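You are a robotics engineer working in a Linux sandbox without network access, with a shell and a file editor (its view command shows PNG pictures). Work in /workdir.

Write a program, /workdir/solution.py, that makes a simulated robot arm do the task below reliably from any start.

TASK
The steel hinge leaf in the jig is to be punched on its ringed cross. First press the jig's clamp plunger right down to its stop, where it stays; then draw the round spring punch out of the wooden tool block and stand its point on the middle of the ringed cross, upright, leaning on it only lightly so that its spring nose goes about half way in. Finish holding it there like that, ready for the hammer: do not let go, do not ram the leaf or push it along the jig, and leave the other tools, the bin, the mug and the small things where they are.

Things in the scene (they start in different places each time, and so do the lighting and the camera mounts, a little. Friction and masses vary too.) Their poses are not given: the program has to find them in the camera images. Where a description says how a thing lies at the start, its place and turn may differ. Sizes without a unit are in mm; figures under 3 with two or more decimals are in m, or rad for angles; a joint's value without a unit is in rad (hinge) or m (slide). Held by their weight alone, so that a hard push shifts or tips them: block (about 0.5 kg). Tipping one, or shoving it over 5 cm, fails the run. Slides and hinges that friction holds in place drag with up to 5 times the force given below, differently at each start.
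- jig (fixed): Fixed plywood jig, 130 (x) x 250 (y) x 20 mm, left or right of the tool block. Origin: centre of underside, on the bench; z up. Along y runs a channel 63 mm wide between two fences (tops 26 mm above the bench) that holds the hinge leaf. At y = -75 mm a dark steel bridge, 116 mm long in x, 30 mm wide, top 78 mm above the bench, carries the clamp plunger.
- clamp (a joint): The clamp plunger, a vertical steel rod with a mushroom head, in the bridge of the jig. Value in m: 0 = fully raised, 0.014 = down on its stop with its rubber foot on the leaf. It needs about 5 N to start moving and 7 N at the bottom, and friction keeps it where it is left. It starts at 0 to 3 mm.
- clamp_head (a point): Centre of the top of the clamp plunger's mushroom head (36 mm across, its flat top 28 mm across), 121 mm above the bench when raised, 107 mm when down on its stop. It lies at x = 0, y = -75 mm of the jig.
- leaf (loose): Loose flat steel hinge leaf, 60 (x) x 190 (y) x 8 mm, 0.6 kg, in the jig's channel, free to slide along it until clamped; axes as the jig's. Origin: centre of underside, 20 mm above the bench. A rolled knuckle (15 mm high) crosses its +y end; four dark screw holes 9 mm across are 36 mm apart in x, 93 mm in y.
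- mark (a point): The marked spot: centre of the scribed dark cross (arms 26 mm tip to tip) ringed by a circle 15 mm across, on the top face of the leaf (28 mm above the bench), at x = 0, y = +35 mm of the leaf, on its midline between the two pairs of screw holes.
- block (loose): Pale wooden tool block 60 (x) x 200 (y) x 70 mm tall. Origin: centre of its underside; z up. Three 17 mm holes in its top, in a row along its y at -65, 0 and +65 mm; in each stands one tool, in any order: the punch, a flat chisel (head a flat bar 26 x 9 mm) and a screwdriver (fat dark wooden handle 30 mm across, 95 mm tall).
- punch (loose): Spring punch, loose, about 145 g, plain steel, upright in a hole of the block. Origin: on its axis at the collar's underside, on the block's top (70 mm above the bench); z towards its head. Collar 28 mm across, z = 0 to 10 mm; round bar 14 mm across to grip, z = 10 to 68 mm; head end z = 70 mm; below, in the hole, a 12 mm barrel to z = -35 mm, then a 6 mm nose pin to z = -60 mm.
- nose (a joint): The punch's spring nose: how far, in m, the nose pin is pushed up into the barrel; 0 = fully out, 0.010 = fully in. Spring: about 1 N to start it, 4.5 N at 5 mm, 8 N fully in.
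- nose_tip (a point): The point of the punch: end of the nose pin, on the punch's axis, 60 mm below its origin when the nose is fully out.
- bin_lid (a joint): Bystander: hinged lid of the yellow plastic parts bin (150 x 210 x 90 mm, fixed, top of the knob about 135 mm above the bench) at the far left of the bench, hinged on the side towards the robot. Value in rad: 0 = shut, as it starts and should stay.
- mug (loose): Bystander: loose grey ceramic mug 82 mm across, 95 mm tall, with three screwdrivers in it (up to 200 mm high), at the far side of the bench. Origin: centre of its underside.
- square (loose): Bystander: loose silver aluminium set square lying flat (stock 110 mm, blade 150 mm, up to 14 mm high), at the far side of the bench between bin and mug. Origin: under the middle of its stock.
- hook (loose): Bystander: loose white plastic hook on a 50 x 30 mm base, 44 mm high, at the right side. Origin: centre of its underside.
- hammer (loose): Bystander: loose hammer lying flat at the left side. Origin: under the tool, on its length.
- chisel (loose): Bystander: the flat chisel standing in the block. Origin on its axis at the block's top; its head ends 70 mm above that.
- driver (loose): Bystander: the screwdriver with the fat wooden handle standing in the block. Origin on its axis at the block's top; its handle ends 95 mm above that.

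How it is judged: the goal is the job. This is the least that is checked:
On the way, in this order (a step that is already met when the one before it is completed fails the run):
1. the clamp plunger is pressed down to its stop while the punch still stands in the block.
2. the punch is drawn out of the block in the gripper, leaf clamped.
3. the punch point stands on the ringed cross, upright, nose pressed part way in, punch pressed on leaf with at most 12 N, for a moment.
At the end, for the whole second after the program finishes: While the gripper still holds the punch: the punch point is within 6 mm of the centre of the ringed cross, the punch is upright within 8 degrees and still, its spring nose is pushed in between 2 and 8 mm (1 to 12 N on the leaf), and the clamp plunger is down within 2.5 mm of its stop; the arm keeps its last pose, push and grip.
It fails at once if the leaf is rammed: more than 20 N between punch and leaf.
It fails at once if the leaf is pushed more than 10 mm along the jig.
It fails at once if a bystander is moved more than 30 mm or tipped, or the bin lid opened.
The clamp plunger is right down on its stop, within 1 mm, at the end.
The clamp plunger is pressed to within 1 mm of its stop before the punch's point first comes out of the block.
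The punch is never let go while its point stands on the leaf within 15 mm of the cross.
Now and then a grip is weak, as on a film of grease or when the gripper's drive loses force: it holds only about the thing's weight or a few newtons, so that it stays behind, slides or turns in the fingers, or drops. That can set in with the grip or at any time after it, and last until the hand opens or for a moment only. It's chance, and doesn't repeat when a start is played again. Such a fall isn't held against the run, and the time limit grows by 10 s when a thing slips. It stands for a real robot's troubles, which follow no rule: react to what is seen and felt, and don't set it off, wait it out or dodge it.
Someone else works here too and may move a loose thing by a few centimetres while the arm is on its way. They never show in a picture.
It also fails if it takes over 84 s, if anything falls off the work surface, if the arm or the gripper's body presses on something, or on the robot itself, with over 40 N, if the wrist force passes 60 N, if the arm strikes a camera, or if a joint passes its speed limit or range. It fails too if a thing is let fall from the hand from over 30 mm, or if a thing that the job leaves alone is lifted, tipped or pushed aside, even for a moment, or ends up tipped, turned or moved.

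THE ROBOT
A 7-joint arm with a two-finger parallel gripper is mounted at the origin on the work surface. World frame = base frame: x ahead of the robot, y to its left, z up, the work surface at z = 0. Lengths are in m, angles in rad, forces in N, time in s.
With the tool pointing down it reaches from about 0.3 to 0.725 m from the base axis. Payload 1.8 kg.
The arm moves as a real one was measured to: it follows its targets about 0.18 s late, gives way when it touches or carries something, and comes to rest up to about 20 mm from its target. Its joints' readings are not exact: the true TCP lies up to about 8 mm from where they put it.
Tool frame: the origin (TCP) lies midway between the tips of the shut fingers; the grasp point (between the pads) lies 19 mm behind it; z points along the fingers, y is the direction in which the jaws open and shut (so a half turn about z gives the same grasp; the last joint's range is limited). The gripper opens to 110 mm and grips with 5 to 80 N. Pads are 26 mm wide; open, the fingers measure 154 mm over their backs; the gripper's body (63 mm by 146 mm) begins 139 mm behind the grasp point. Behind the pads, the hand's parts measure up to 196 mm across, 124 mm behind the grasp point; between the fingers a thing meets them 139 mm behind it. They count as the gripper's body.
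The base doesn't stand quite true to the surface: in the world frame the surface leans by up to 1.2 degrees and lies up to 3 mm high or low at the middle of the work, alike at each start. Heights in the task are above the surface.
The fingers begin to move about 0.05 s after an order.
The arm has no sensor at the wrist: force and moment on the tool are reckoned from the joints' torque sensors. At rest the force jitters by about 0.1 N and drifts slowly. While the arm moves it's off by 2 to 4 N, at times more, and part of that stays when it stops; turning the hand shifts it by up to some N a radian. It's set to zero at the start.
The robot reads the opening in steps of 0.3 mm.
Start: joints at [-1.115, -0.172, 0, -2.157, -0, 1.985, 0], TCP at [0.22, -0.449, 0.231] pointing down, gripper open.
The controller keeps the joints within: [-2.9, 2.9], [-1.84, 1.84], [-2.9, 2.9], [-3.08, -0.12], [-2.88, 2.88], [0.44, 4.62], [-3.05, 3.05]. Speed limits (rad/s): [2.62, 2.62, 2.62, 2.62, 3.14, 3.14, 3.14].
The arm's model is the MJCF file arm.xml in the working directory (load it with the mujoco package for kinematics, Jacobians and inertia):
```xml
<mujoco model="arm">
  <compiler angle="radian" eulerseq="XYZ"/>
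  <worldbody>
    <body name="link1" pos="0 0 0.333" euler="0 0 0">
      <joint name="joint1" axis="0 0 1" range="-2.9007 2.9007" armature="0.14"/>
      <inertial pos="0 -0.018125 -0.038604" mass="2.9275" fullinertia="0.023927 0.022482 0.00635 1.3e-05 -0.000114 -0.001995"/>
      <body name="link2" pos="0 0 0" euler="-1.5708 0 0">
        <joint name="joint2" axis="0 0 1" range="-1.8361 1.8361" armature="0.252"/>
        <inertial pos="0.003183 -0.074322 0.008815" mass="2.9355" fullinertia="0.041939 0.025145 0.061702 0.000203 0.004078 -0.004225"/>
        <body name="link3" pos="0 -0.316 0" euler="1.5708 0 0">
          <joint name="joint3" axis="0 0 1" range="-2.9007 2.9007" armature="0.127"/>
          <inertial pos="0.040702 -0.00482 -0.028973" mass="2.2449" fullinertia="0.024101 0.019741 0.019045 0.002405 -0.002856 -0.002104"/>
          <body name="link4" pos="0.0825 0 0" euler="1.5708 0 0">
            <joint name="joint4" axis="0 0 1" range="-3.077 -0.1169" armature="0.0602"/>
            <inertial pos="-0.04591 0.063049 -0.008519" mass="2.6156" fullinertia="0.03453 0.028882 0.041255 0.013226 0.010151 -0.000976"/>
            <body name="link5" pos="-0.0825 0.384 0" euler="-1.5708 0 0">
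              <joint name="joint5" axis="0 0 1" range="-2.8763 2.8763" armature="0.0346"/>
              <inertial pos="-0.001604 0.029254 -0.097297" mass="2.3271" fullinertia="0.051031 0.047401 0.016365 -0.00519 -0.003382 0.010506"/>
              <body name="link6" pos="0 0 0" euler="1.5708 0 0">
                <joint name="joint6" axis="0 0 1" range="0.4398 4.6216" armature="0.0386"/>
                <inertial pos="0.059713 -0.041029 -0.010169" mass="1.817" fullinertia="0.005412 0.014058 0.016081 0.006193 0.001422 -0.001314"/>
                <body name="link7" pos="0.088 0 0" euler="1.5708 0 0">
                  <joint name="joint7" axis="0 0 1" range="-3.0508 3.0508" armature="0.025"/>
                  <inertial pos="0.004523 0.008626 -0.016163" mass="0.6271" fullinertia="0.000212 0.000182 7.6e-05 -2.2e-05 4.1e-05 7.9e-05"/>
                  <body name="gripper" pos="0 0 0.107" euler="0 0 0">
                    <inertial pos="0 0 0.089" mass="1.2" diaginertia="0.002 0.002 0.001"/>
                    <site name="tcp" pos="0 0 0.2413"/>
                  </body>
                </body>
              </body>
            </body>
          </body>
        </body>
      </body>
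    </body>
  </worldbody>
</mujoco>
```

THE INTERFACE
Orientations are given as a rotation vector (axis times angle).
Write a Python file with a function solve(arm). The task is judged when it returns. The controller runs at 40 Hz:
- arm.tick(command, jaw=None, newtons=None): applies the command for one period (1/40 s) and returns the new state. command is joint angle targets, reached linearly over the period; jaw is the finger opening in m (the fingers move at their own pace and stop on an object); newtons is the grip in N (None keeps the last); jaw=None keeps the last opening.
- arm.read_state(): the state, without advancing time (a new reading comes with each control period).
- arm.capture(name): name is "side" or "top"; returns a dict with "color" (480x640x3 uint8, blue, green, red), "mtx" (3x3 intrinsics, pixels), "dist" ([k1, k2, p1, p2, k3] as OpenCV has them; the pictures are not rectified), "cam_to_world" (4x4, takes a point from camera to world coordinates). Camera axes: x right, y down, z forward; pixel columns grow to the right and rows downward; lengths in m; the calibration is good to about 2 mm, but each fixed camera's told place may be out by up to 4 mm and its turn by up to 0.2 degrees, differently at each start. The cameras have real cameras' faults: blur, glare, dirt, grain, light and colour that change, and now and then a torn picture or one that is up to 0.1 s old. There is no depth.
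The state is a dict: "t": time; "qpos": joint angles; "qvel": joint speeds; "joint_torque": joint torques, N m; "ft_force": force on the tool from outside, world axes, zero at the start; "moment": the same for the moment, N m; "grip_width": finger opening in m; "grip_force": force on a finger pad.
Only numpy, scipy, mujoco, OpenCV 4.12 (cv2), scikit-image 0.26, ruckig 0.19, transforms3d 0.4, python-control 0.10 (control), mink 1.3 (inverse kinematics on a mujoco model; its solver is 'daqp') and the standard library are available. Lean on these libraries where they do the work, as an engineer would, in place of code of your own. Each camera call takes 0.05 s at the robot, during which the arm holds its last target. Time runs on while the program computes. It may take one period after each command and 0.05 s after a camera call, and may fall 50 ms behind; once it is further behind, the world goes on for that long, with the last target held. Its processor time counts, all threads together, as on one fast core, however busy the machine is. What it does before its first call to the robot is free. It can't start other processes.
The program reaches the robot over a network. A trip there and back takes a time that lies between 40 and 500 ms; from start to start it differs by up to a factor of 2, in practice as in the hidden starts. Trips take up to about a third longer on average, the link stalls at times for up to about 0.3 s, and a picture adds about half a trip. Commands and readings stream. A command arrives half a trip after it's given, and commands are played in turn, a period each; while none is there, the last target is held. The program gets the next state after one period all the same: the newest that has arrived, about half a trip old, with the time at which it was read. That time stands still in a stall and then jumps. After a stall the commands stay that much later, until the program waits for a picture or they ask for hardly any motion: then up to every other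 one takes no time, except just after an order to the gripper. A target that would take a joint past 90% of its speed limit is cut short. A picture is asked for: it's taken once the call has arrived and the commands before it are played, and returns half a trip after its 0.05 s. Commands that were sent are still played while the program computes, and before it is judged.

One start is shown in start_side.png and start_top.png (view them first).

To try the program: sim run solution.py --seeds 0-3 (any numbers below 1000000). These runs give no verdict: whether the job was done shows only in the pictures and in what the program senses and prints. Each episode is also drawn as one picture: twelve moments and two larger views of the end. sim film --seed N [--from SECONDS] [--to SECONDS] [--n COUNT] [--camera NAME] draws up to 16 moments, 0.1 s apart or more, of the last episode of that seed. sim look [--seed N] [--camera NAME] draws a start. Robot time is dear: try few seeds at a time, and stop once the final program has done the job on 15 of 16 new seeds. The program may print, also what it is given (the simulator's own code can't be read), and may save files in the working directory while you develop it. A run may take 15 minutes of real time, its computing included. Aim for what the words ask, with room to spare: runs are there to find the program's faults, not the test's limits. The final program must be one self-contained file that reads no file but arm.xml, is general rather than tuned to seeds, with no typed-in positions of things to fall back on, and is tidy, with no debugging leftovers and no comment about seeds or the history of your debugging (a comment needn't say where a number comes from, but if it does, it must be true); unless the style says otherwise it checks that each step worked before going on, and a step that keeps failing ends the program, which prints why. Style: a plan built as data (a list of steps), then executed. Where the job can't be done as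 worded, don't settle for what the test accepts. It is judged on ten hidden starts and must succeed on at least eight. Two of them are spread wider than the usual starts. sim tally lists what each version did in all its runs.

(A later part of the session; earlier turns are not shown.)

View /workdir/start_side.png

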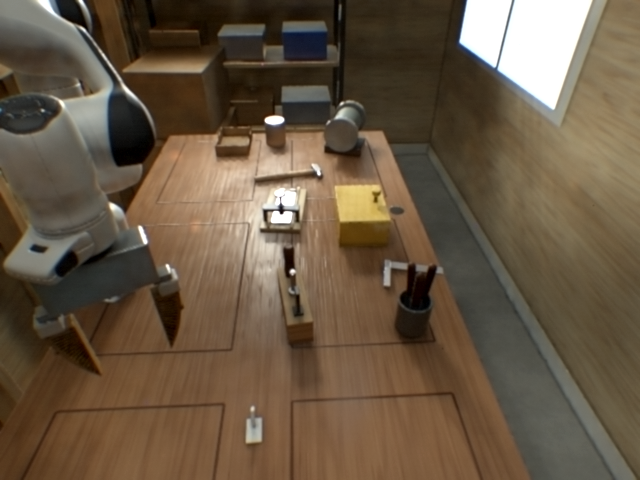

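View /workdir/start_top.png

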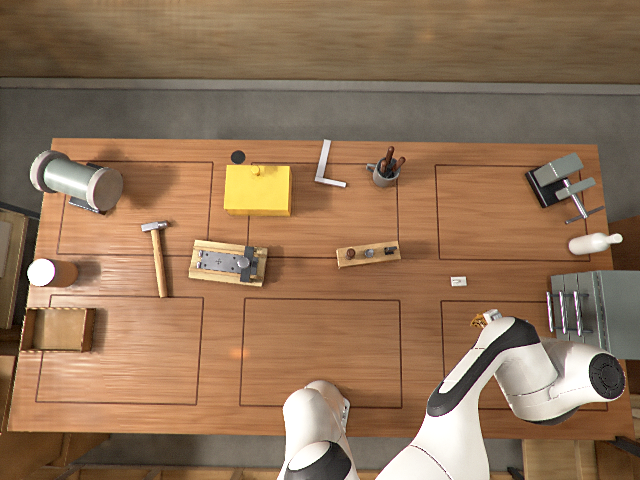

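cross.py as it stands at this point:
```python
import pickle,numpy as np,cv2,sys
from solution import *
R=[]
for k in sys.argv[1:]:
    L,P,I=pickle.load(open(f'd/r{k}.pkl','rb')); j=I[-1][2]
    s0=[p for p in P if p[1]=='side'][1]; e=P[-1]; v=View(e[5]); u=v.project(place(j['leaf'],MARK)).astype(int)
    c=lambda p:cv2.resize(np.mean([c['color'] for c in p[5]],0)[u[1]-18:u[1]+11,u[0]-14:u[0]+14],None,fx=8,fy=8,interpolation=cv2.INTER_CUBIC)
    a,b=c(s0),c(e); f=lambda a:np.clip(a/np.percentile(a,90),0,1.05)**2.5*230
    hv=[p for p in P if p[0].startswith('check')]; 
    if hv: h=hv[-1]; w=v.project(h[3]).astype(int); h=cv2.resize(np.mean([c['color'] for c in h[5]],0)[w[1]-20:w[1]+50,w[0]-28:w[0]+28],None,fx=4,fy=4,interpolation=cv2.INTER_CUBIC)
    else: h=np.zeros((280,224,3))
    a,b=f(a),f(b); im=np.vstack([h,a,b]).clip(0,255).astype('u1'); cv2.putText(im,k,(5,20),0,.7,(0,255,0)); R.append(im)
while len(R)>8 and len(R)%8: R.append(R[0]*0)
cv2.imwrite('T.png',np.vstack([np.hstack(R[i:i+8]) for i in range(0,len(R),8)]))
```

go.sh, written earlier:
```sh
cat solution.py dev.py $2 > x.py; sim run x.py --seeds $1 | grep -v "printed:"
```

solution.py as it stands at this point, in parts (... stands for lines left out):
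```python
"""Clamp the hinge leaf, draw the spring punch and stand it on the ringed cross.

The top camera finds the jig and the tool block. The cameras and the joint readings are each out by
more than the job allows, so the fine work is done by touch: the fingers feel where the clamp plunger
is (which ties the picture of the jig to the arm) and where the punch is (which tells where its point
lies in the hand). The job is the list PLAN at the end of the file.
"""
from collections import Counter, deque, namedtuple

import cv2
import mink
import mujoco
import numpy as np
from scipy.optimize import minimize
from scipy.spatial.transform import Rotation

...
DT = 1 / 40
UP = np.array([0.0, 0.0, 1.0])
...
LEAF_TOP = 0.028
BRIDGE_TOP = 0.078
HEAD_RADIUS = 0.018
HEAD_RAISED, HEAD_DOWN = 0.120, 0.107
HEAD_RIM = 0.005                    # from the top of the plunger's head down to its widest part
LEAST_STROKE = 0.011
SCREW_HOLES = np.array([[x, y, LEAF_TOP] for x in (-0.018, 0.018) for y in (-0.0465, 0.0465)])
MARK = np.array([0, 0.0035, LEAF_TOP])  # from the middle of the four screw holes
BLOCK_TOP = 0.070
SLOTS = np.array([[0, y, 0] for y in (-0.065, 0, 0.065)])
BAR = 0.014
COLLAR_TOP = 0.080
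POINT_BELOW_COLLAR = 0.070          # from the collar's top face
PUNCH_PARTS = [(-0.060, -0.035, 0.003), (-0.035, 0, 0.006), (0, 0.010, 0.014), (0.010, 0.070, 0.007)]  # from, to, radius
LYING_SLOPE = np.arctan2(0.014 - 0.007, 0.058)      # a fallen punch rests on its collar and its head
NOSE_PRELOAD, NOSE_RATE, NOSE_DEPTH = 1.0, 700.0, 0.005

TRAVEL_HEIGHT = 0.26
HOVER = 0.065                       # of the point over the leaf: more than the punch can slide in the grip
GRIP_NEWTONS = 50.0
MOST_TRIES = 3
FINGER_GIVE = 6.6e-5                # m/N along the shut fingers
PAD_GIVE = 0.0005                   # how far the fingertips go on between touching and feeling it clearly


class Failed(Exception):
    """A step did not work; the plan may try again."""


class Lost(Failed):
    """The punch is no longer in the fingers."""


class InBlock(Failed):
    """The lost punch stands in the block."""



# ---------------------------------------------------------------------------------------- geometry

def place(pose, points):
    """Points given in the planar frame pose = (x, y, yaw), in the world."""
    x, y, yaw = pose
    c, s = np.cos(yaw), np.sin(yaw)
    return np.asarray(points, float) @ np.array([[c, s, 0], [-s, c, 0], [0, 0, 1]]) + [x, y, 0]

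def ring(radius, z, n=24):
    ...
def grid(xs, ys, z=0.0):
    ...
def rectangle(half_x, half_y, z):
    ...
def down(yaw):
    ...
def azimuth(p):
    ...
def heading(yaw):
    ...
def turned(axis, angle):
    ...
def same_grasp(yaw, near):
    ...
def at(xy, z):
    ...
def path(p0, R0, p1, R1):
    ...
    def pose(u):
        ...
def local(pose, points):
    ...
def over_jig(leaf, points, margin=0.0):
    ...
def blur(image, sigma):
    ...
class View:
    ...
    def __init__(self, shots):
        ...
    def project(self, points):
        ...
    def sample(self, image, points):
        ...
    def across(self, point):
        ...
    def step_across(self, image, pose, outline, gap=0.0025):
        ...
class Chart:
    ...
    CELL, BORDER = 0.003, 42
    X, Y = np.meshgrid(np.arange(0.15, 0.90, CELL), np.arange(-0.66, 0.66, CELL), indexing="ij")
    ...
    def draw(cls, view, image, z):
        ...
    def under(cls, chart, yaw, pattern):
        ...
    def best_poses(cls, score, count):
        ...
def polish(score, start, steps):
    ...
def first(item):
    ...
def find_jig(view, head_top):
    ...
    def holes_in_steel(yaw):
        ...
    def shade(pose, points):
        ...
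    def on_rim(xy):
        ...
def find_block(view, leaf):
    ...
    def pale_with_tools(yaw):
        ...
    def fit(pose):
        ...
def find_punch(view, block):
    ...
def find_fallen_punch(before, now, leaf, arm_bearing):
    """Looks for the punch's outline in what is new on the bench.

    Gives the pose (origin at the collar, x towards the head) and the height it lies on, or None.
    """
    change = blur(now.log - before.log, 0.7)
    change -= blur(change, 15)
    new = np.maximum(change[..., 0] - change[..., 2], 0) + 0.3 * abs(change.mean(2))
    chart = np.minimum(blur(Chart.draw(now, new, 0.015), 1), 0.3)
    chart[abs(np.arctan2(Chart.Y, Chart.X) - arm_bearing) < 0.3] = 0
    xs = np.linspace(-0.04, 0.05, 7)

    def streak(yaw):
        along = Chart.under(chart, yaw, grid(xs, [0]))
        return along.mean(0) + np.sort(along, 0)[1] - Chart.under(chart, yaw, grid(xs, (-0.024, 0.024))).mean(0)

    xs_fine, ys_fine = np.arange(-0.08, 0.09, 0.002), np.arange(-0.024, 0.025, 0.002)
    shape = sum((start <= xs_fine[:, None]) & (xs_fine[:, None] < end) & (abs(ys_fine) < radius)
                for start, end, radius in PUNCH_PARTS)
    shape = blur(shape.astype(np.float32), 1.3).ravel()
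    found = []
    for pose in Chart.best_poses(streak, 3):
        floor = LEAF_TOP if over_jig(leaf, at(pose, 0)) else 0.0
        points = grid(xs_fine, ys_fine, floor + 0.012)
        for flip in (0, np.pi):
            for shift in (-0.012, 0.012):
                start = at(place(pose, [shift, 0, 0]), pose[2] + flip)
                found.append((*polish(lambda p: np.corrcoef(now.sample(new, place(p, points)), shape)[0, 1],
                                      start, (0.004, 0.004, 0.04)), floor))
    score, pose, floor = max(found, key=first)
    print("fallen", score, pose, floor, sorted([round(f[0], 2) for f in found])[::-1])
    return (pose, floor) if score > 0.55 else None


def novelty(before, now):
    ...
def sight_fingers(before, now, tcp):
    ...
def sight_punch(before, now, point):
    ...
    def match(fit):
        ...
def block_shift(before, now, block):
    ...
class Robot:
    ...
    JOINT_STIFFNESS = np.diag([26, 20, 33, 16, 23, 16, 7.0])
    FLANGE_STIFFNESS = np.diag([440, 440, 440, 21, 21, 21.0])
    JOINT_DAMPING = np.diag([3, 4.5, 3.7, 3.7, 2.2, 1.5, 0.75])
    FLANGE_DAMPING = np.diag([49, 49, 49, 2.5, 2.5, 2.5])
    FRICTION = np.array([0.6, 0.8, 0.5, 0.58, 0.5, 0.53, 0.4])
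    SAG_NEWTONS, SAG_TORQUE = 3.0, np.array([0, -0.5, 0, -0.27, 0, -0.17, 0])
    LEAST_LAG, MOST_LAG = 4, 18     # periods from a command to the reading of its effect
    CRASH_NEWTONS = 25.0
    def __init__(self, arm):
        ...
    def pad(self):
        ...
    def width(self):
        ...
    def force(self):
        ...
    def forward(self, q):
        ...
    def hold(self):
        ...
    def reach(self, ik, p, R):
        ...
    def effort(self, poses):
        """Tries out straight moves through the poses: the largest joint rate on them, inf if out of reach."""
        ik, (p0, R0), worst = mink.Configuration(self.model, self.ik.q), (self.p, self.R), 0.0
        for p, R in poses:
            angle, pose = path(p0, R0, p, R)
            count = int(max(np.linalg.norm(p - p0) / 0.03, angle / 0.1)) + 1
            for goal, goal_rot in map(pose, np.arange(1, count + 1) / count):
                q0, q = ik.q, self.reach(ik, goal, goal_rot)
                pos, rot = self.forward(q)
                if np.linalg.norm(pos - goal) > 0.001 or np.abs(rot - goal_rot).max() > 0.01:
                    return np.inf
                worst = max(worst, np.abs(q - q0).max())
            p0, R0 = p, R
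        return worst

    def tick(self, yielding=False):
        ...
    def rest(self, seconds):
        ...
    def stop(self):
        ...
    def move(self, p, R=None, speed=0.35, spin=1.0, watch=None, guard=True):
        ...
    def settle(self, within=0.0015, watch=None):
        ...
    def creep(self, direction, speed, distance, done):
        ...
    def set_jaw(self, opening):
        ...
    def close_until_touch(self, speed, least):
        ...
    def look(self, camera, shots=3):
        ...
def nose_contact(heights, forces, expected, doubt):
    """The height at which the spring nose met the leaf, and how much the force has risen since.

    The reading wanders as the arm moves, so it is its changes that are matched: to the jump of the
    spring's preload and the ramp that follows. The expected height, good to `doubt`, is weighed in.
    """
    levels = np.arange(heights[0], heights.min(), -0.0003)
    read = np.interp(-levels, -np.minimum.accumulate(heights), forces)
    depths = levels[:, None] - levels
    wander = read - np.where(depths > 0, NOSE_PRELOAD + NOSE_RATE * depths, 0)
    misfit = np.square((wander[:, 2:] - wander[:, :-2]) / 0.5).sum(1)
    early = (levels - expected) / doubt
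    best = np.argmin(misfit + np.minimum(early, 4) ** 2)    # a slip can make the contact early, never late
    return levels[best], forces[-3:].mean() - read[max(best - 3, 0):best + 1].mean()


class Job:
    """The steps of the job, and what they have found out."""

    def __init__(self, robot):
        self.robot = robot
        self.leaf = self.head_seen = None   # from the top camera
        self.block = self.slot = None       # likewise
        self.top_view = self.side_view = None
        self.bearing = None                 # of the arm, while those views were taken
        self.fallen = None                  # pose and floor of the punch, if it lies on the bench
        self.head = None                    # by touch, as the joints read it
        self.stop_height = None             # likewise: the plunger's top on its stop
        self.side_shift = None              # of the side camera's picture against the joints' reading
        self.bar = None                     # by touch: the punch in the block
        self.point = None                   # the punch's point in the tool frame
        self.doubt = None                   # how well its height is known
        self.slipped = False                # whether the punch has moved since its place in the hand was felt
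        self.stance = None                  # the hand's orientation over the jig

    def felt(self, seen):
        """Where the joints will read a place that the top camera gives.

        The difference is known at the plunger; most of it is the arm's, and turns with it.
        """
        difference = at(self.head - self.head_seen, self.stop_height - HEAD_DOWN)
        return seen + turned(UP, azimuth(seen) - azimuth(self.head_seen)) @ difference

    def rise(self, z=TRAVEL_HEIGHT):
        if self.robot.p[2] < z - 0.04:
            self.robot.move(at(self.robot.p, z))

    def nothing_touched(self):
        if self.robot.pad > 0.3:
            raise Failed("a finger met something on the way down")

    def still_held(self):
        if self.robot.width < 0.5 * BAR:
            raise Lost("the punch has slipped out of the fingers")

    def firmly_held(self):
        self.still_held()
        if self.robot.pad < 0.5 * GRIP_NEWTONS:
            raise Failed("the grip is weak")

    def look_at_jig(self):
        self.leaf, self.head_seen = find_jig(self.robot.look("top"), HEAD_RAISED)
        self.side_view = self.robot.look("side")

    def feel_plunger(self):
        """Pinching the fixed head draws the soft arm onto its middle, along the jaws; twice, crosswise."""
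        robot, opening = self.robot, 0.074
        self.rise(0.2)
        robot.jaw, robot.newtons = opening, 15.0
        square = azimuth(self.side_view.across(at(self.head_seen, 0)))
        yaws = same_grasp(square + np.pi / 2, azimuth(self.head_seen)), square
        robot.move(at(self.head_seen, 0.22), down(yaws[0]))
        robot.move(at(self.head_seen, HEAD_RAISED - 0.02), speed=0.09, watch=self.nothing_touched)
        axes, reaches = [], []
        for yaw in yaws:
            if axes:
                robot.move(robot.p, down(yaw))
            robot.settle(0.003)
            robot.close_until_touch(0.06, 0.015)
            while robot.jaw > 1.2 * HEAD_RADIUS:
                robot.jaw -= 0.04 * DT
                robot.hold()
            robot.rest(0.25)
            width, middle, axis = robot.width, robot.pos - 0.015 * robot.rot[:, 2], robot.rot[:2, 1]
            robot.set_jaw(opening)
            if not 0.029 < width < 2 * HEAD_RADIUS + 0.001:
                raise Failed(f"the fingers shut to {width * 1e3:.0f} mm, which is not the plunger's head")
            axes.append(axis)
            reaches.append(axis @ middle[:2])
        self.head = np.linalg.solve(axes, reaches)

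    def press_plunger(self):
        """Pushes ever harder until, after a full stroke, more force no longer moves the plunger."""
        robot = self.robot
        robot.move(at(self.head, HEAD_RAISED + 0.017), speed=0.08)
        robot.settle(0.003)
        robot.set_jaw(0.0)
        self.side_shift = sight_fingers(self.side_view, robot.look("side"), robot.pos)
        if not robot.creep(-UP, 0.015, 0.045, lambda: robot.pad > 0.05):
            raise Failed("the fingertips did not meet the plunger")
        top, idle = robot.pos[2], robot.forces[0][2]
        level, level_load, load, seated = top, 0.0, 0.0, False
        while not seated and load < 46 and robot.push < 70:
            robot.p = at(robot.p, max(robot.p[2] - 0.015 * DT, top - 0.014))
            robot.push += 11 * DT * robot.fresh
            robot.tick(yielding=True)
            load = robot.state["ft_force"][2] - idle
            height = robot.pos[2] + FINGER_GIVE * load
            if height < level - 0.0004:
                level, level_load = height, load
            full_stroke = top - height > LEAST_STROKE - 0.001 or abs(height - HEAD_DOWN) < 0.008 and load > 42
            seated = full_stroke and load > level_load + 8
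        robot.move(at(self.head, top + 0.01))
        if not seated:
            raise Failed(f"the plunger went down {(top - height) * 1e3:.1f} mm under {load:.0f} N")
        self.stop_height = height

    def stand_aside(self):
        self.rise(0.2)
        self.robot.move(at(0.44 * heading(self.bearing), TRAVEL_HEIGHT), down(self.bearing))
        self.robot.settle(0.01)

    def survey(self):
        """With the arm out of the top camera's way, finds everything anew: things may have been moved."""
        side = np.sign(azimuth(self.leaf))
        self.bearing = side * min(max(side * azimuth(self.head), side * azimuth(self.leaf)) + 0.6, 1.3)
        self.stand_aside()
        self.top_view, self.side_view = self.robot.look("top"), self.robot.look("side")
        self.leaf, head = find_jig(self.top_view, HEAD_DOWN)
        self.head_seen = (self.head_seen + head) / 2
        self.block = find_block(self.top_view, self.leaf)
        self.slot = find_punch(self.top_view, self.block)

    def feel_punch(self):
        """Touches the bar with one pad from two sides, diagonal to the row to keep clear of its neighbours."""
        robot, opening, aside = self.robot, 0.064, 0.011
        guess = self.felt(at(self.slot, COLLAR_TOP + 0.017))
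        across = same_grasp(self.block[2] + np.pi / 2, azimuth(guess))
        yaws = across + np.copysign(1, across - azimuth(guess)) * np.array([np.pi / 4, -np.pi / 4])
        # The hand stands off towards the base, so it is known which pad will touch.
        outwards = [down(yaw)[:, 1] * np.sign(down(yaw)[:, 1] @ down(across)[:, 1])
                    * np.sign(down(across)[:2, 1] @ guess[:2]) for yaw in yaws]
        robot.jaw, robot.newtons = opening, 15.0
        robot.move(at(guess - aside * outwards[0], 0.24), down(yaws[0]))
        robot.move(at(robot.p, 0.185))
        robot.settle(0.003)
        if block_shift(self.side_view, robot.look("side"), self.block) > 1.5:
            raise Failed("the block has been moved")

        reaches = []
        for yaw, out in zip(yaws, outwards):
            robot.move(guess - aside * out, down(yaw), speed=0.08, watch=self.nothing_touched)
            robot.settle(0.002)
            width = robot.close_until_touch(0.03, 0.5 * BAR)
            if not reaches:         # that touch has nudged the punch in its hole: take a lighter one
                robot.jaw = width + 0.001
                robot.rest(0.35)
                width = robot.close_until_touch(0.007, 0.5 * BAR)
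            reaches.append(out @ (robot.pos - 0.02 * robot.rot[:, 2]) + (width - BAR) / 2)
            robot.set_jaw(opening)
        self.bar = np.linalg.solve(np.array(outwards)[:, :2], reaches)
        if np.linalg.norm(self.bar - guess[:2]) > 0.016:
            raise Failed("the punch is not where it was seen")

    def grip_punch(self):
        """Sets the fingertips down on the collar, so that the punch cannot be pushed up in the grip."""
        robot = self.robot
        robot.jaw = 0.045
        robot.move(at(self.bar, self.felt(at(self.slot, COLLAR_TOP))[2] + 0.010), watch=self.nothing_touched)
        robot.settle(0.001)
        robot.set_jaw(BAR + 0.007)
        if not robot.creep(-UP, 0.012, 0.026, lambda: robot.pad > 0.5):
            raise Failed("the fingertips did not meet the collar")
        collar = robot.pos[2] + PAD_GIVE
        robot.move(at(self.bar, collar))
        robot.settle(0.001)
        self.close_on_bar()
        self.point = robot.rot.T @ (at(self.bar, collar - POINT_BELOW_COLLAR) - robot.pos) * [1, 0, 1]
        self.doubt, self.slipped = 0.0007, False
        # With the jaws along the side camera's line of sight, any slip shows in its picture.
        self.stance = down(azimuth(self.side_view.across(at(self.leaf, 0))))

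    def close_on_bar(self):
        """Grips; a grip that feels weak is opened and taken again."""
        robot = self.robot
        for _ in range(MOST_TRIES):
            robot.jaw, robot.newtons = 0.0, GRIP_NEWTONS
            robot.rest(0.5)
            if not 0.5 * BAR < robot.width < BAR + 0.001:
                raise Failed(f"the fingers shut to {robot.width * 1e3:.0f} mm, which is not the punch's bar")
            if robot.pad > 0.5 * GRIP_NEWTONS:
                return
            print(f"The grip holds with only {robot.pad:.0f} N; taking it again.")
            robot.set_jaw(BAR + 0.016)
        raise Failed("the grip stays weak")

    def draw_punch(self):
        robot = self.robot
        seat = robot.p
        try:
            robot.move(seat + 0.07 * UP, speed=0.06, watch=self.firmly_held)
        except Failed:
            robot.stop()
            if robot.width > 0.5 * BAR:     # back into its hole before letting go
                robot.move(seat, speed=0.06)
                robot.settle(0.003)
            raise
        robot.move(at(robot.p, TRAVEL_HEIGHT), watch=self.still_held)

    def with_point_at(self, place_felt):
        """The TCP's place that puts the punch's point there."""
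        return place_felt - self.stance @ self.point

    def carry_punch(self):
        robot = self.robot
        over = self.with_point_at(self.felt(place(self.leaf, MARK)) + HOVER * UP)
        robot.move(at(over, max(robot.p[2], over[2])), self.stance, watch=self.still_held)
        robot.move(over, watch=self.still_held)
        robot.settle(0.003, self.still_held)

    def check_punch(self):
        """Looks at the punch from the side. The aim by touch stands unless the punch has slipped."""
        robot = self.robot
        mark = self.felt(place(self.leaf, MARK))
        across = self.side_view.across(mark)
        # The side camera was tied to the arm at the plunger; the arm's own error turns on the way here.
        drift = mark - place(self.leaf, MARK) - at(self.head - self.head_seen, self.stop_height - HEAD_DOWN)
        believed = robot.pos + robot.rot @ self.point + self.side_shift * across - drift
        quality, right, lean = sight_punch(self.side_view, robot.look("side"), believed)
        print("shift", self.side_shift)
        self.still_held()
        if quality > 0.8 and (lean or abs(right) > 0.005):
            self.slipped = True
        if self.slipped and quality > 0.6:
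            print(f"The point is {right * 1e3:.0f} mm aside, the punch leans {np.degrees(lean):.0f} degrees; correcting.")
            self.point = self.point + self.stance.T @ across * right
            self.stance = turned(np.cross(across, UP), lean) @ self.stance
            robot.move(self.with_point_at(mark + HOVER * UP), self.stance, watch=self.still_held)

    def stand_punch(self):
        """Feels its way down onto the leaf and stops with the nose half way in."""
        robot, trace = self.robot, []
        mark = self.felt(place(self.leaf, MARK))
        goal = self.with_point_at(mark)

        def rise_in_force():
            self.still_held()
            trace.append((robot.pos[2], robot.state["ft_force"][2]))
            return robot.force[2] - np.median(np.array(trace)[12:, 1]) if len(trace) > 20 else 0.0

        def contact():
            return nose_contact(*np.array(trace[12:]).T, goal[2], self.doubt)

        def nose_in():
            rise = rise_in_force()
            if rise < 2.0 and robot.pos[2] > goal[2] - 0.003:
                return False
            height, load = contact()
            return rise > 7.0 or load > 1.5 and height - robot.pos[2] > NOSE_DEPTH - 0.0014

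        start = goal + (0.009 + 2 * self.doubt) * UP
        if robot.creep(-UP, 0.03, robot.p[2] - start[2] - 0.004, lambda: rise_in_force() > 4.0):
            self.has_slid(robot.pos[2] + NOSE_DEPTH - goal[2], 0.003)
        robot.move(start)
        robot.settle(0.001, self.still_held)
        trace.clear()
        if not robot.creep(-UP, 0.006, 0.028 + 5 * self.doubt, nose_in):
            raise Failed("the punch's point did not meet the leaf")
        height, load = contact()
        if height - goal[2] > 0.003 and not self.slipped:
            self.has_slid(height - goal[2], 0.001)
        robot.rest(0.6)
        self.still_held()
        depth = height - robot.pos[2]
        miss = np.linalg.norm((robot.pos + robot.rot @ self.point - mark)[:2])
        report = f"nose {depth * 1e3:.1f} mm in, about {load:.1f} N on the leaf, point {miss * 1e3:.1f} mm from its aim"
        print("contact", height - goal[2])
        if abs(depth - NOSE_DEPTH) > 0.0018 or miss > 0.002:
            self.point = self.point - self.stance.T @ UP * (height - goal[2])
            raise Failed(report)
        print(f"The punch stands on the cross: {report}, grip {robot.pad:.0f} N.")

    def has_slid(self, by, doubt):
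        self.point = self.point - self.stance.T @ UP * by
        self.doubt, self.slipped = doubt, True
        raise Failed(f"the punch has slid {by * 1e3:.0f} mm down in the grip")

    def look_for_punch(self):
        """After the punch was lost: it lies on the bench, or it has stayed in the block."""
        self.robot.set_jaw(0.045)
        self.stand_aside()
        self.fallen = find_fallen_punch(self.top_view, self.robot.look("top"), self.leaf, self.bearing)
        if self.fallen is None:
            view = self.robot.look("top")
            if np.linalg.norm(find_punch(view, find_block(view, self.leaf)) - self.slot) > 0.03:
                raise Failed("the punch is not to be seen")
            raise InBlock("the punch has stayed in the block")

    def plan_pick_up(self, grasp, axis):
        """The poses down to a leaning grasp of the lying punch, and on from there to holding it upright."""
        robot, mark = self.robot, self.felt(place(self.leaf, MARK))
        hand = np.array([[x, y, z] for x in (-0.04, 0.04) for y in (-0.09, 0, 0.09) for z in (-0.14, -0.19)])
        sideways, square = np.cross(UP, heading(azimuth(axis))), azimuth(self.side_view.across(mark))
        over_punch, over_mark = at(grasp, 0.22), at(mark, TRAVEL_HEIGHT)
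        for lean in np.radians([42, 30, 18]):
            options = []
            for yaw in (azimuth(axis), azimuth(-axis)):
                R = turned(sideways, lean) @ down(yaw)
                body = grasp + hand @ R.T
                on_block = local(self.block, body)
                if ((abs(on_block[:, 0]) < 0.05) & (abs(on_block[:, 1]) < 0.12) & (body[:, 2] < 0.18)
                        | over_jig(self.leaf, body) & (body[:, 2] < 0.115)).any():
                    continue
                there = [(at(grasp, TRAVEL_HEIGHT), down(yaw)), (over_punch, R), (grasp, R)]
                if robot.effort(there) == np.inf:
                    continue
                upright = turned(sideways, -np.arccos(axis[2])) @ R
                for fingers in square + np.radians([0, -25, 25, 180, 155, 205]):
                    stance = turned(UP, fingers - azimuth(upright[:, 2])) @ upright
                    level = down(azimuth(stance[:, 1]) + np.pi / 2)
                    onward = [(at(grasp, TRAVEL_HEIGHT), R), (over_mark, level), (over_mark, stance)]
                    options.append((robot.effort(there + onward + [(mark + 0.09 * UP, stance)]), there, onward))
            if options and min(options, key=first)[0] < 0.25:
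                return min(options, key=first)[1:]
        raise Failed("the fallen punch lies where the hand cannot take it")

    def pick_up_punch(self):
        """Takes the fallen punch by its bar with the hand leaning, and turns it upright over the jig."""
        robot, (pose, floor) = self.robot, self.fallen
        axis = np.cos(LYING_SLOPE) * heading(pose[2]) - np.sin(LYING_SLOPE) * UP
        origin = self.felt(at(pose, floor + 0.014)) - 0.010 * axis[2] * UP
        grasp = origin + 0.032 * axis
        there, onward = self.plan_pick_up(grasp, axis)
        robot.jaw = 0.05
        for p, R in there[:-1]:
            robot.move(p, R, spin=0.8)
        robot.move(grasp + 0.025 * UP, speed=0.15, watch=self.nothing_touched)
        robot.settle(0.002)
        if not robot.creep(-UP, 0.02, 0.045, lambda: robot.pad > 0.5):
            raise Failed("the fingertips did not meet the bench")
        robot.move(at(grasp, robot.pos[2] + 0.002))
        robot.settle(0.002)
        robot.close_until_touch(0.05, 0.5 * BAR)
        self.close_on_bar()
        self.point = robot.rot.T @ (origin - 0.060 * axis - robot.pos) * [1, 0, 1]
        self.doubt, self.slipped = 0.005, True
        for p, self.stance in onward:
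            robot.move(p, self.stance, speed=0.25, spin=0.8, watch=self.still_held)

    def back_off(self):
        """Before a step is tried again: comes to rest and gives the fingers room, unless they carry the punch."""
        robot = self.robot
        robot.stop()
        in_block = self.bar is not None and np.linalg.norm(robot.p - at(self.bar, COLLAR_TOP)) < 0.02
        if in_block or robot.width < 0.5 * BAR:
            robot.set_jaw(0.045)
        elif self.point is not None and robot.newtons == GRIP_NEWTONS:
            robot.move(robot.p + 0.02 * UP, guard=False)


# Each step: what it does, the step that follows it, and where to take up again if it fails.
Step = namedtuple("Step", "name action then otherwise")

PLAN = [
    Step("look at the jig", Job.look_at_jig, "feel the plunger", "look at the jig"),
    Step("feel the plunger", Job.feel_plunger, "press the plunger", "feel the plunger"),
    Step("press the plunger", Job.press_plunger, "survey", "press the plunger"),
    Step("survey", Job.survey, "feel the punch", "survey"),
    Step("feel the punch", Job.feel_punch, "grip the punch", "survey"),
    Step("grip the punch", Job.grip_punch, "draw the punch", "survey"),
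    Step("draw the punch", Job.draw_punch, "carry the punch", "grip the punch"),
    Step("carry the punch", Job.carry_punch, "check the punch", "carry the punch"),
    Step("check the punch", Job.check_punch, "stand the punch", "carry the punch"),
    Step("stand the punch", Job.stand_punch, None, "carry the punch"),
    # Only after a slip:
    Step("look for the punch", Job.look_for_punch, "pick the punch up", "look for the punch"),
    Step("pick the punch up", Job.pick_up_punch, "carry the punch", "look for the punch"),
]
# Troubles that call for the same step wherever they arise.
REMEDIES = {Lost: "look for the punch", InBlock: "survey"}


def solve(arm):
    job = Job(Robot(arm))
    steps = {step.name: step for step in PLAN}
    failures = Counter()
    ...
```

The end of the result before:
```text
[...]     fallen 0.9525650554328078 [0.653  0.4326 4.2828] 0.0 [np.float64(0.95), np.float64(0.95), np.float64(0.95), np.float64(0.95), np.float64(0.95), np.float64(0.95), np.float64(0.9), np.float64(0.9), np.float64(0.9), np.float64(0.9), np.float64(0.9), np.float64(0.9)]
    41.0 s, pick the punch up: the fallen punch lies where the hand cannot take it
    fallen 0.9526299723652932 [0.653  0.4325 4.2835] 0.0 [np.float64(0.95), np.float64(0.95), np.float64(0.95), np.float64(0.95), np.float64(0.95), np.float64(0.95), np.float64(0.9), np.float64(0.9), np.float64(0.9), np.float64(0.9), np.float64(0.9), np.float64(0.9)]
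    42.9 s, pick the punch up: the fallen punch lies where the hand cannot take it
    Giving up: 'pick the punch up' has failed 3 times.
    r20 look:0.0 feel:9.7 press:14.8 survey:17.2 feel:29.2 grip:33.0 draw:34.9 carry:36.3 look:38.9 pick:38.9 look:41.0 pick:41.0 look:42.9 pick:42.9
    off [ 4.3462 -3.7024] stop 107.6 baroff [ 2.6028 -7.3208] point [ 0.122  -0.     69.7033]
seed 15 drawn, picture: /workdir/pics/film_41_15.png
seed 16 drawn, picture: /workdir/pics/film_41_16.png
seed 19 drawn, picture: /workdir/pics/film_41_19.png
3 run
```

```bash
cd /workdir; cat > fv.py <<'E'
import pickle,sys
from solution import *
R=[]
for k in sys.argv[1:]:
    L,P,I=pickle.load(open(f'd/r{k}.pkl','rb')); T=[p for p in P if p[0].startswith('look for') and p[1]=='top'][0]; j=[i for i in I if i[0].startswith('look for')][0][2]
    b=View([p for p in P if p[0]=='survey'][0][5]); v=View(T[5]); f=find_fallen_punch(b,v,j['leaf'],j['bearing'])
    pose,fl=f if f else (j['leaf'],0)
    col=[]
    d=v.log-b.log; d-=np.median(d,(0,1))
    for img in(v.log,d*1.5+np.log(140)):
        im=cv2.resize((np.exp(img)-12).clip(0,255).astype('u1'),None,fx=5,fy=5,interpolation=cv2.INTER_CUBIC)
        for u in v.project(place(pose,[[-.06,0,fl+.012],[.005,0,fl+.012],[.07,0,fl+.012],[.07,.003,fl+.012]])): cv2.circle(im,tuple(np.rint((u+.5)*5-.5).astype(int)),2,(0,0,255),-1)
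        u=(v.project(at(pose,0))*5).astype(int); col.append(im[u[1]-200:u[1]+200,u[0]-220:u[0]+220])
    R.append(np.vstack(col))
cv2.imwrite('T.png',np.hstack(R))
E
python fv.py 20 21 22 >/dev/null
```

View /workdir/T.png

View /workdir/pics/film_41_16.png

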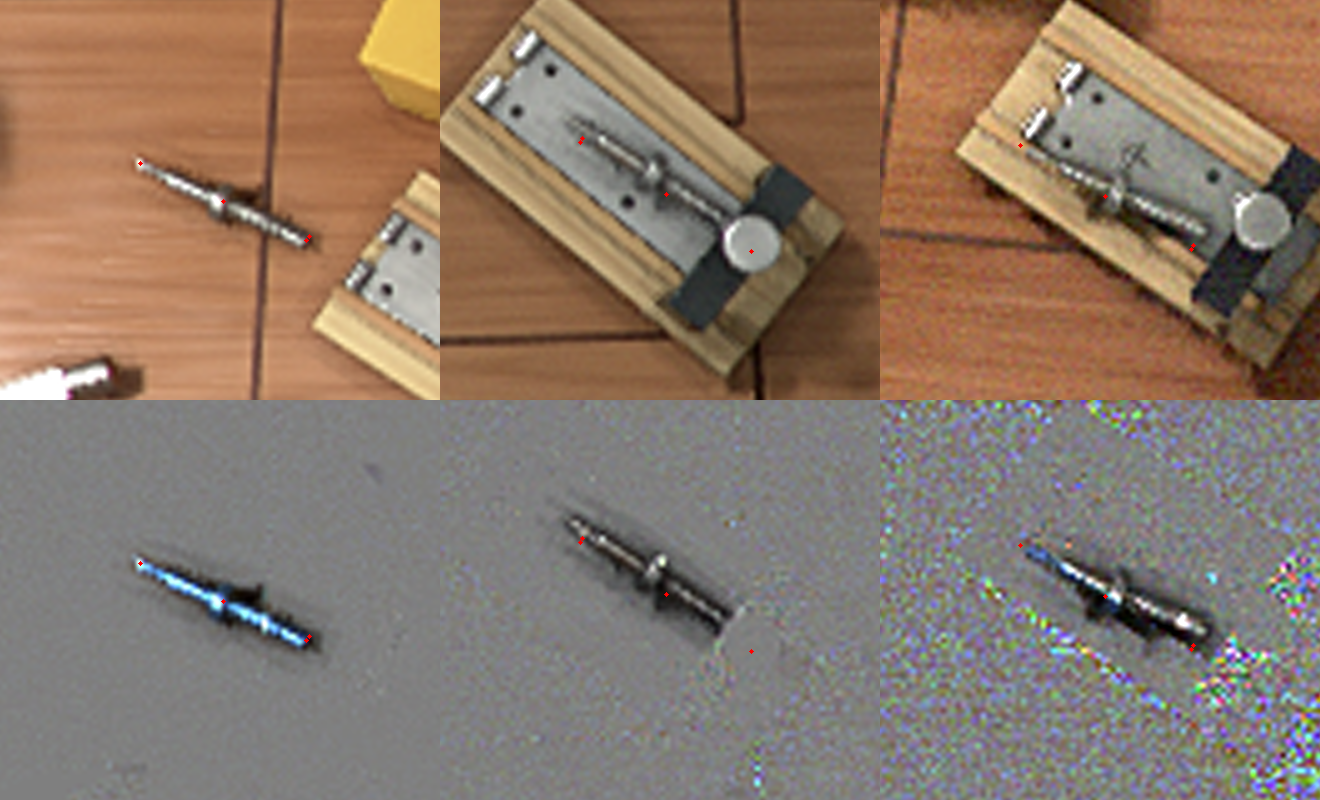

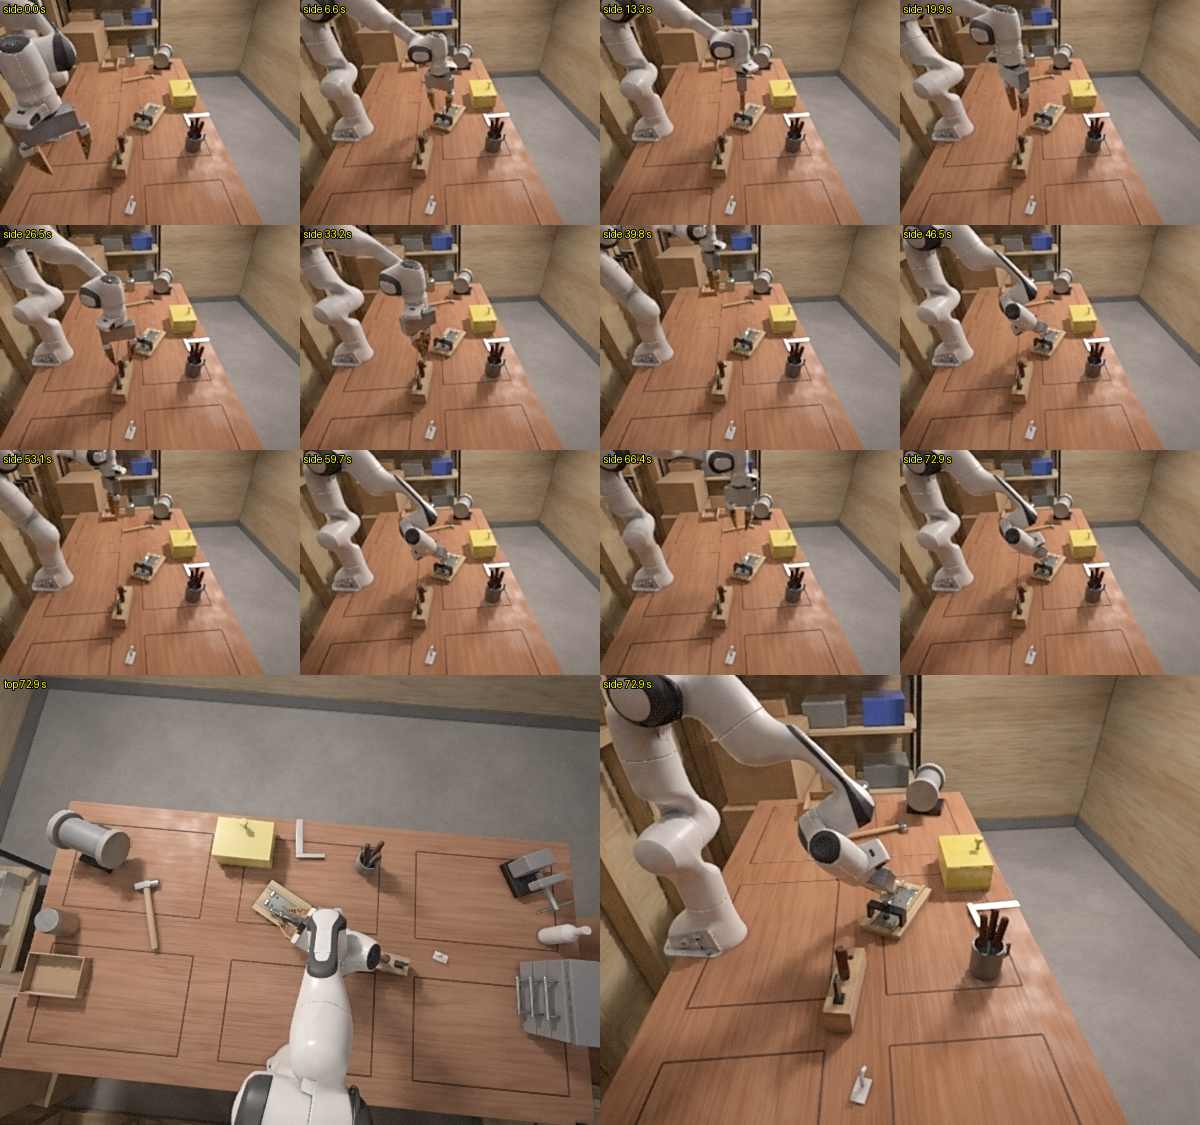

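```bash
cd /workdir; python - <<'E'
exec(open('ed.py').read())
between("    def plan_pick_up","    def back_off",'''    def lying(self, pose, floor):
        """Of a punch that lies at this pose: the place to grip it, its point, and its axis towards the head."""
        axis = np.cos(LYING_SLOPE) * heading(pose[2]) - np.sin(LYING_SLOPE) * UP
        origin = self.felt(at(pose, floor + 0.014)) - 0.010 * axis[2] * UP
        return origin + 0.040 * axis, origin - 0.060 * axis, axis

    def ways_in(self, grasp, axis, lean):
        """Ways down to a lying punch that are in reach and keep the hand clear, each a list of poses."""
        hand = np.vstack([grid((-0.013, 0.013), (-0.04, 0, 0.04), z) for z in np.arange(0, -0.13, -0.02)]
                         + [grid((-0.035, 0.035), (-0.1, -0.05, 0, 0.05, 0.1), z) for z in (-0.14, -0.17, -0.2)])
        above = at(grasp * min(1, 0.62 / np.hypot(*grasp[:2])), TRAVEL_HEIGHT)
        for yaw in (azimuth(axis), azimuth(-axis)):
            R = turned(np.cross(UP, heading(azimuth(axis))), lean) @ down(yaw)
            body = grasp + hand @ R.T
            on_block, on_bridge = abs(local(self.block, body)), abs(local(at(self.head, self.leaf[2]), body))
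            hits = ((on_block[:, 0] < 0.04) & (on_block[:, 1] < 0.11) & (body[:, 2] < 0.18)
                    | (on_bridge[:, 0] < 0.06) & (on_bridge[:, 1] < 0.018) & (body[:, 2] < 0.115))
            if lean:
                hits |= over_jig(self.leaf, body, 0.02) & (body[:, 2] < 0.05)
            way = [(above, down(yaw)), (grasp + 0.12 * UP, R), (grasp, R)]
            if not hits.any() and self.robot.effort(way) < MOST_EFFORT:
                yield way

    def plan_pick_up(self, pose):
        """The way to a leaning grasp of a punch on the bench, and on to holding it upright; or None."""
        mark = self.felt(place(self.leaf, MARK))
        grasp, _, axis = self.lying(pose, 0.0)
        square = azimuth(self.side_view.across(mark))
        ways = list(self.ways_in(grasp, axis, PICK_UP_LEAN))
        # Best with the fingers square to the side camera's line of sight.
        for fingers in square + np.radians([0, 180, 25, -25, 155, 205, 50, -50]):
            for way in ways:
                (above, _), _, (_, R) = way
                upright = turned(np.cross(UP, heading(pose[2])), -np.arccos(axis[2])) @ R
                stance = turned(UP, fingers - azimuth(upright[:, 2])) @ upright
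                over_mark, level = at(mark, TRAVEL_HEIGHT), down(azimuth(stance[:, 1]) + np.pi / 2)
                onward = [way[1], (above, R), (over_mark, level), (over_mark, stance)]
                if self.robot.effort(way + onward + [(mark + 0.09 * UP, stance)]) < MOST_EFFORT:
                    return way, onward
        return None

    def go_down_to(self, way):
        """Follows the way until the fingertips are just clear of what the punch lies on."""
        robot = self.robot
        for p, R in way[:-1]:
            robot.move(p, R, spin=0.9)
        robot.move(way[-1][0] + 0.02 * UP, speed=0.15)
        robot.settle(0.003)
        pad, idle = robot.pad, robot.force[2]
        if not robot.creep(-UP, 0.025, 0.055, lambda: robot.pad > pad + 0.5 or robot.force[2] > idle + 5):
            raise Failed("the fingertips met nothing on the way down")
        robot.move(at(robot.p, robot.pos[2] + 0.002))
        robot.settle(0.002)

    def take_lying_punch(self, way):
        self.robot.jaw, self.robot.newtons = 0.055, 15.0
        self.go_down_to(way)
        self.robot.close_until_touch(0.06, 0.5 * BAR)
        self.close_on_bar()

    def pick_up_punch(self):
        """Takes the fallen punch by its bar with the hand leaning, and turns it upright over the jig."""
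        robot, (pose, floor) = self.robot, self.fallen
        plan = None if floor else self.plan_pick_up(pose)
        if plan is None:
            raise Awkward("there is no room to take the punch with the hand leaning")
        way, onward = plan
        self.take_lying_punch(way)
        self.point = robot.rot.T @ (self.lying(pose, floor)[1] - robot.pos) * [1, 0, 1]
        self.doubt, self.slipped = 0.004, True
        for p, self.stance in onward:
            robot.move(p, self.stance, spin=0.9, watch=self.still_held)

    def lay_punch_clear(self):
        """Takes the fallen punch from straight above and lays it on the open bench near the base."""
        robot = self.robot
        grasp, _, axis = self.lying(*self.fallen)
        for way in self.ways_in(grasp, axis, 0.0):
            for bearing, side in product((0, 0.4, -0.4, 0.8, -0.8), (1, -1)):
                pose = at(0.35 * heading(bearing), bearing + side * np.pi / 2)
                spot = self.lying(pose, 0.0)[0]
                R = turned(UP, pose[2] - azimuth(axis)) @ way[-1][1]
                onward = [way[1], (at(way[0][0], 0.22), way[0][1]), (at(spot, 0.22), R), (spot, R)]
                if robot.effort(way + onward) < MOST_EFFORT and self.plan_pick_up(pose):
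                    self.take_lying_punch(way)
                    self.go_down_to(onward)
                    self.still_held()
                    robot.set_jaw(0.045)
                    return
        raise Failed("the fallen punch lies where the hand cannot take it")

''')
rep('''    Step("pick the punch up", Job.pick_up_punch, "carry the punch", "look for the punch"),
''','''    Step("pick the punch up", Job.pick_up_punch, "carry the punch", "look for the punch"),
    Step("lay the punch clear", Job.lay_punch_clear, "look for the punch", "look for the punch"),
''')
rep('InBlock: "survey"}','InBlock: "survey", Awkward: "lay the punch clear"}')
rep('''stands in the block."""
''','''stands in the block."""


class Awkward(Failed):
    """The fallen punch lies where it cannot be taken as it is needed."""
''')
rep("namedtuple\n","namedtuple\nfrom itertools import product\n")
rep("MOST_TRIES = 3\n","MOST_TRIES = 3\nPICK_UP_LEAN = np.radians(45)       # of the hand, on a fallen punch; it leans about as much on the leaf\nMOST_EFFORT = 0.22                  # rad of any joint for each 30 mm or 0.1 rad of a move\n")
rep("the largest joint rate on them","the largest joint step on them")
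rep('''            self.point = self.point + self.stance.T @ across * right
            self.stance = turned(np.cross(across, UP), lean) @ self.stance
''','''            free = np.cross(UP, self.stance[:, 1])      # the level direction in which the pads let it slip
            self.point = self.point + self.stance.T @ free * right / (free @ across)
            self.stance = turned(np.cross(free, UP), lean / (free @ across)) @ self.stance
''')
rep(''', sorted([round(f[0], 2) for f in found])[::-1])''',')')
rep("        if in_block or robot.width < 0.5 * BAR:","        if in_block or robot.p[2] < 0.06 or robot.width < 0.5 * BAR:")
rep('''        self.robot.set_jaw(0.045)
        self.stand_aside()''','''        self.robot.jaw = 0.045
        self.stand_aside()''')
save()
E
cat > t7.py <<'E'
import pickle,time,sys
from solution import *
class Stop(Exception): pass
class A:
    def __init__(s,l): s.l=l
    def read_state(s): return s.l
for k in (20,21,22):
    L,P,I=pickle.load(open(f'd/r{k}.pkl','rb')); j=[i for i in I if i[0].startswith('look for')][0]; l=min(L,key=lambda l:abs(l['t']-j[1]))
    J=Job(Robot(A(l))); vars(J).update(j[2]); J.side_view=View([p for p in P if p[1]=='side'][-1][5])
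    def take(way): raise Stop(np.round(way[-1][0],3))
    J.take_lying_punch=take
    for f in (J.pick_up_punch,J.lay_punch_clear):
        t=time.time()
        try: f()
        except Exception as e: print(k,f.__name__,repr(e),round(time.time()-t,2))
    for b in (0,.4,-.4):
      for sd in (1,-1):
        pose=at(.35*heading(b),b+sd*np.pi/2); p=J.plan_pick_up(pose); g,_,ax=J.lying(pose,0); print('  ',b,sd,len(list(J.ways_in(g,ax,PICK_UP_LEAN))),p and np.degrees(azimuth(p[1][-1][1][:,2])).round())
E
python t7.py
```

```text
20 pick_up_punch Awkward('there is no room to take the punch with the hand leaning') 0.0
20 lay_punch_clear Stop(array([0.642, 0.394, 0.011])) 0.47
   0 1 2 -29.0
   0 -1 0 None
   0.4 1 2 -29.0
   0.4 -1 0 None
   -0.4 1 0 None
   -0.4 -1 2 -29.0
21 pick_up_punch Awkward('there is no room to take the punch with the hand leaning') 0.0
21 lay_punch_clear Stop(array([ 0.444, -0.175,  0.042])) 0.13
   0 1 2 28.0
   0 -1 2 28.0
   0.4 1 2 28.0
   0.4 -1 0 None
   -0.4 1 0 None
   -0.4 -1 0 None
22 pick_up_punch Awkward('there is no room to take the punch with the hand leaning') 0.0
22 lay_punch_clear Stop(array([0.491, 0.073, 0.04 ])) 0.41
   0 1 2 -28.0
   0 -1 0 None
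   0.4 1 2 -28.0
   0.4 -1 0 None
   -0.4 1 0 None
   -0.4 -1 0 None
```

```bash
cd /workdir; sh go.sh 15,16,19 inj.py; python cross.py 23 24 25
```

View /workdir/T.png

```text
seed 15: stopped at 84.00 s: out of time (84.0 s, 1.47 s of it while the program computed)
  peaks (forces smoothed over 0.04 s; joint_speed as a share of its limit): {'wrist_N': 20.42, 'joint_speed': 0.81}
    36.5 s, carry the punch: the punch has slipped out of the fingers
    fallen 0.9687136403398253 [ 0.6009 -0.231   4.2621] 0.0
    47.9 s, pick the punch up: the fingers found nothing between them
    fallen 0.9709826220699725 [ 0.602  -0.2311  4.2544] 0.0
    sight [ 0.82 10.99  1.43  0.82 10.66 -1.75]
    shift -0.001999999999999967
    The point is 11 mm aside, the punch leans 0 degrees; correcting.
    contact -0.005050263647933484
    76.0 s, stand the punch: nose 7.9 mm in, about 2.4 N on the leaf, point 2.7 mm from its aim
    sight [ 0.73  1.62 -2.92  0.73  1.41 -0.78]
    shift -0.001999999999999967
    The point is 2 mm aside, the punch leans 0 degrees; correcting.
    r24 look:0.0 feel:8.5 press:14.5 survey:16.6 feel:27.8 grip:33.0 draw:34.9 carry:36.5 look:39.4 pick:47.9 look:51.4 pick:64.7 carry:66.5 check:67.3 stand:76.0 carry:78.2 check:78.9 stand:84.0
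    off [ 3.317  -3.3871] stop 110.7 baroff [ 6.3825 -0.0052] point [-68.7472   0.      66.074 ]
seed 16: ran (62.64 s, 1.72 s of it while the program computed)
  peaks (forces smoothed over 0.04 s; joint_speed as a share of its limit): {'wrist_N': 13.56, 'joint_speed': 0.61}
    35.8 s, carry the punch: the punch has slipped out of the fingers
    fallen 0.8701407176793039 [0.6111 0.1971 1.322 ] 0.0
    38.2 s, pick the punch up: there is no room to take the punch with the hand leaning
    46.0 s, lay the punch clear: the fingers found nothing between them
    fallen 0.864985293609382 [0.6109 0.1961 1.323 ] 0.0
    49.4 s, pick the punch up: there is no room to take the punch with the hand leaning
    56.6 s, lay the punch clear: the fingers found nothing between them
    fallen 0.8707083547259111 [0.6109 0.1959 1.3223] 0.0
    59.9 s, pick the punch up: there is no room to take the punch with the hand leaning
    Giving up: 'pick the punch up' has failed 3 times.
    r23 look:0.0 feel:9.3 press:14.3 survey:16.8 feel:28.7 grip:32.4 draw:34.3 carry:35.8 look:38.2 pick:38.2 lay:46.0 look:49.4 pick:49.4 lay:56.6 look:59.9 pick:59.9
    off [9.5492 1.3136] stop 108.4 baroff [ 7.8184 -8.3723] point [ 0.1819  0.     69.8089]
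seed 19: stopped at 84.00 s: out of time (84.0 s, 1.67 s of it while the program computed)
  peaks (forces smoothed over 0.04 s; joint_speed as a share of its limit): {'wrist_N': 12.93, 'joint_speed': 0.79}
    37.3 s, carry the punch: the punch has slipped out of the fingers
    fallen 0.9722807273024345 [0.626  0.4356 4.4344] 0.0
    39.7 s, pick the punch up: there is no room to take the punch with the hand leaning
    fallen 0.9732574246315596 [ 0.3245 -0.1309  4.3053] 0.0
    sight [  0.97   3.26 -10.39   0.97   3.22  -0.96]
    shift -0.005999999999999971
    The point is 3 mm aside, the punch leans 0 degrees; correcting.
    r25 look:0.0 feel:9.5 press:14.5 survey:16.9 feel:28.9 grip:33.9 draw:35.8 carry:37.3 look:39.7 pick:39.7 lay:57.8 look:61.4 pick:74.1 carry:76.5 check:77.3 stand:84.0
    off [ 4.3054 -3.7195] stop 107.5 baroff [ 2.443  -7.3498] point [-76.1067   0.      63.999 ]
seed 15 drawn, picture: /workdir/pics/film_44_15.png
seed 16 drawn, picture: /workdir/pics/film_44_16.png
seed 19 drawn, picture: /workdir/pics/film_44_19.png
3 run
```

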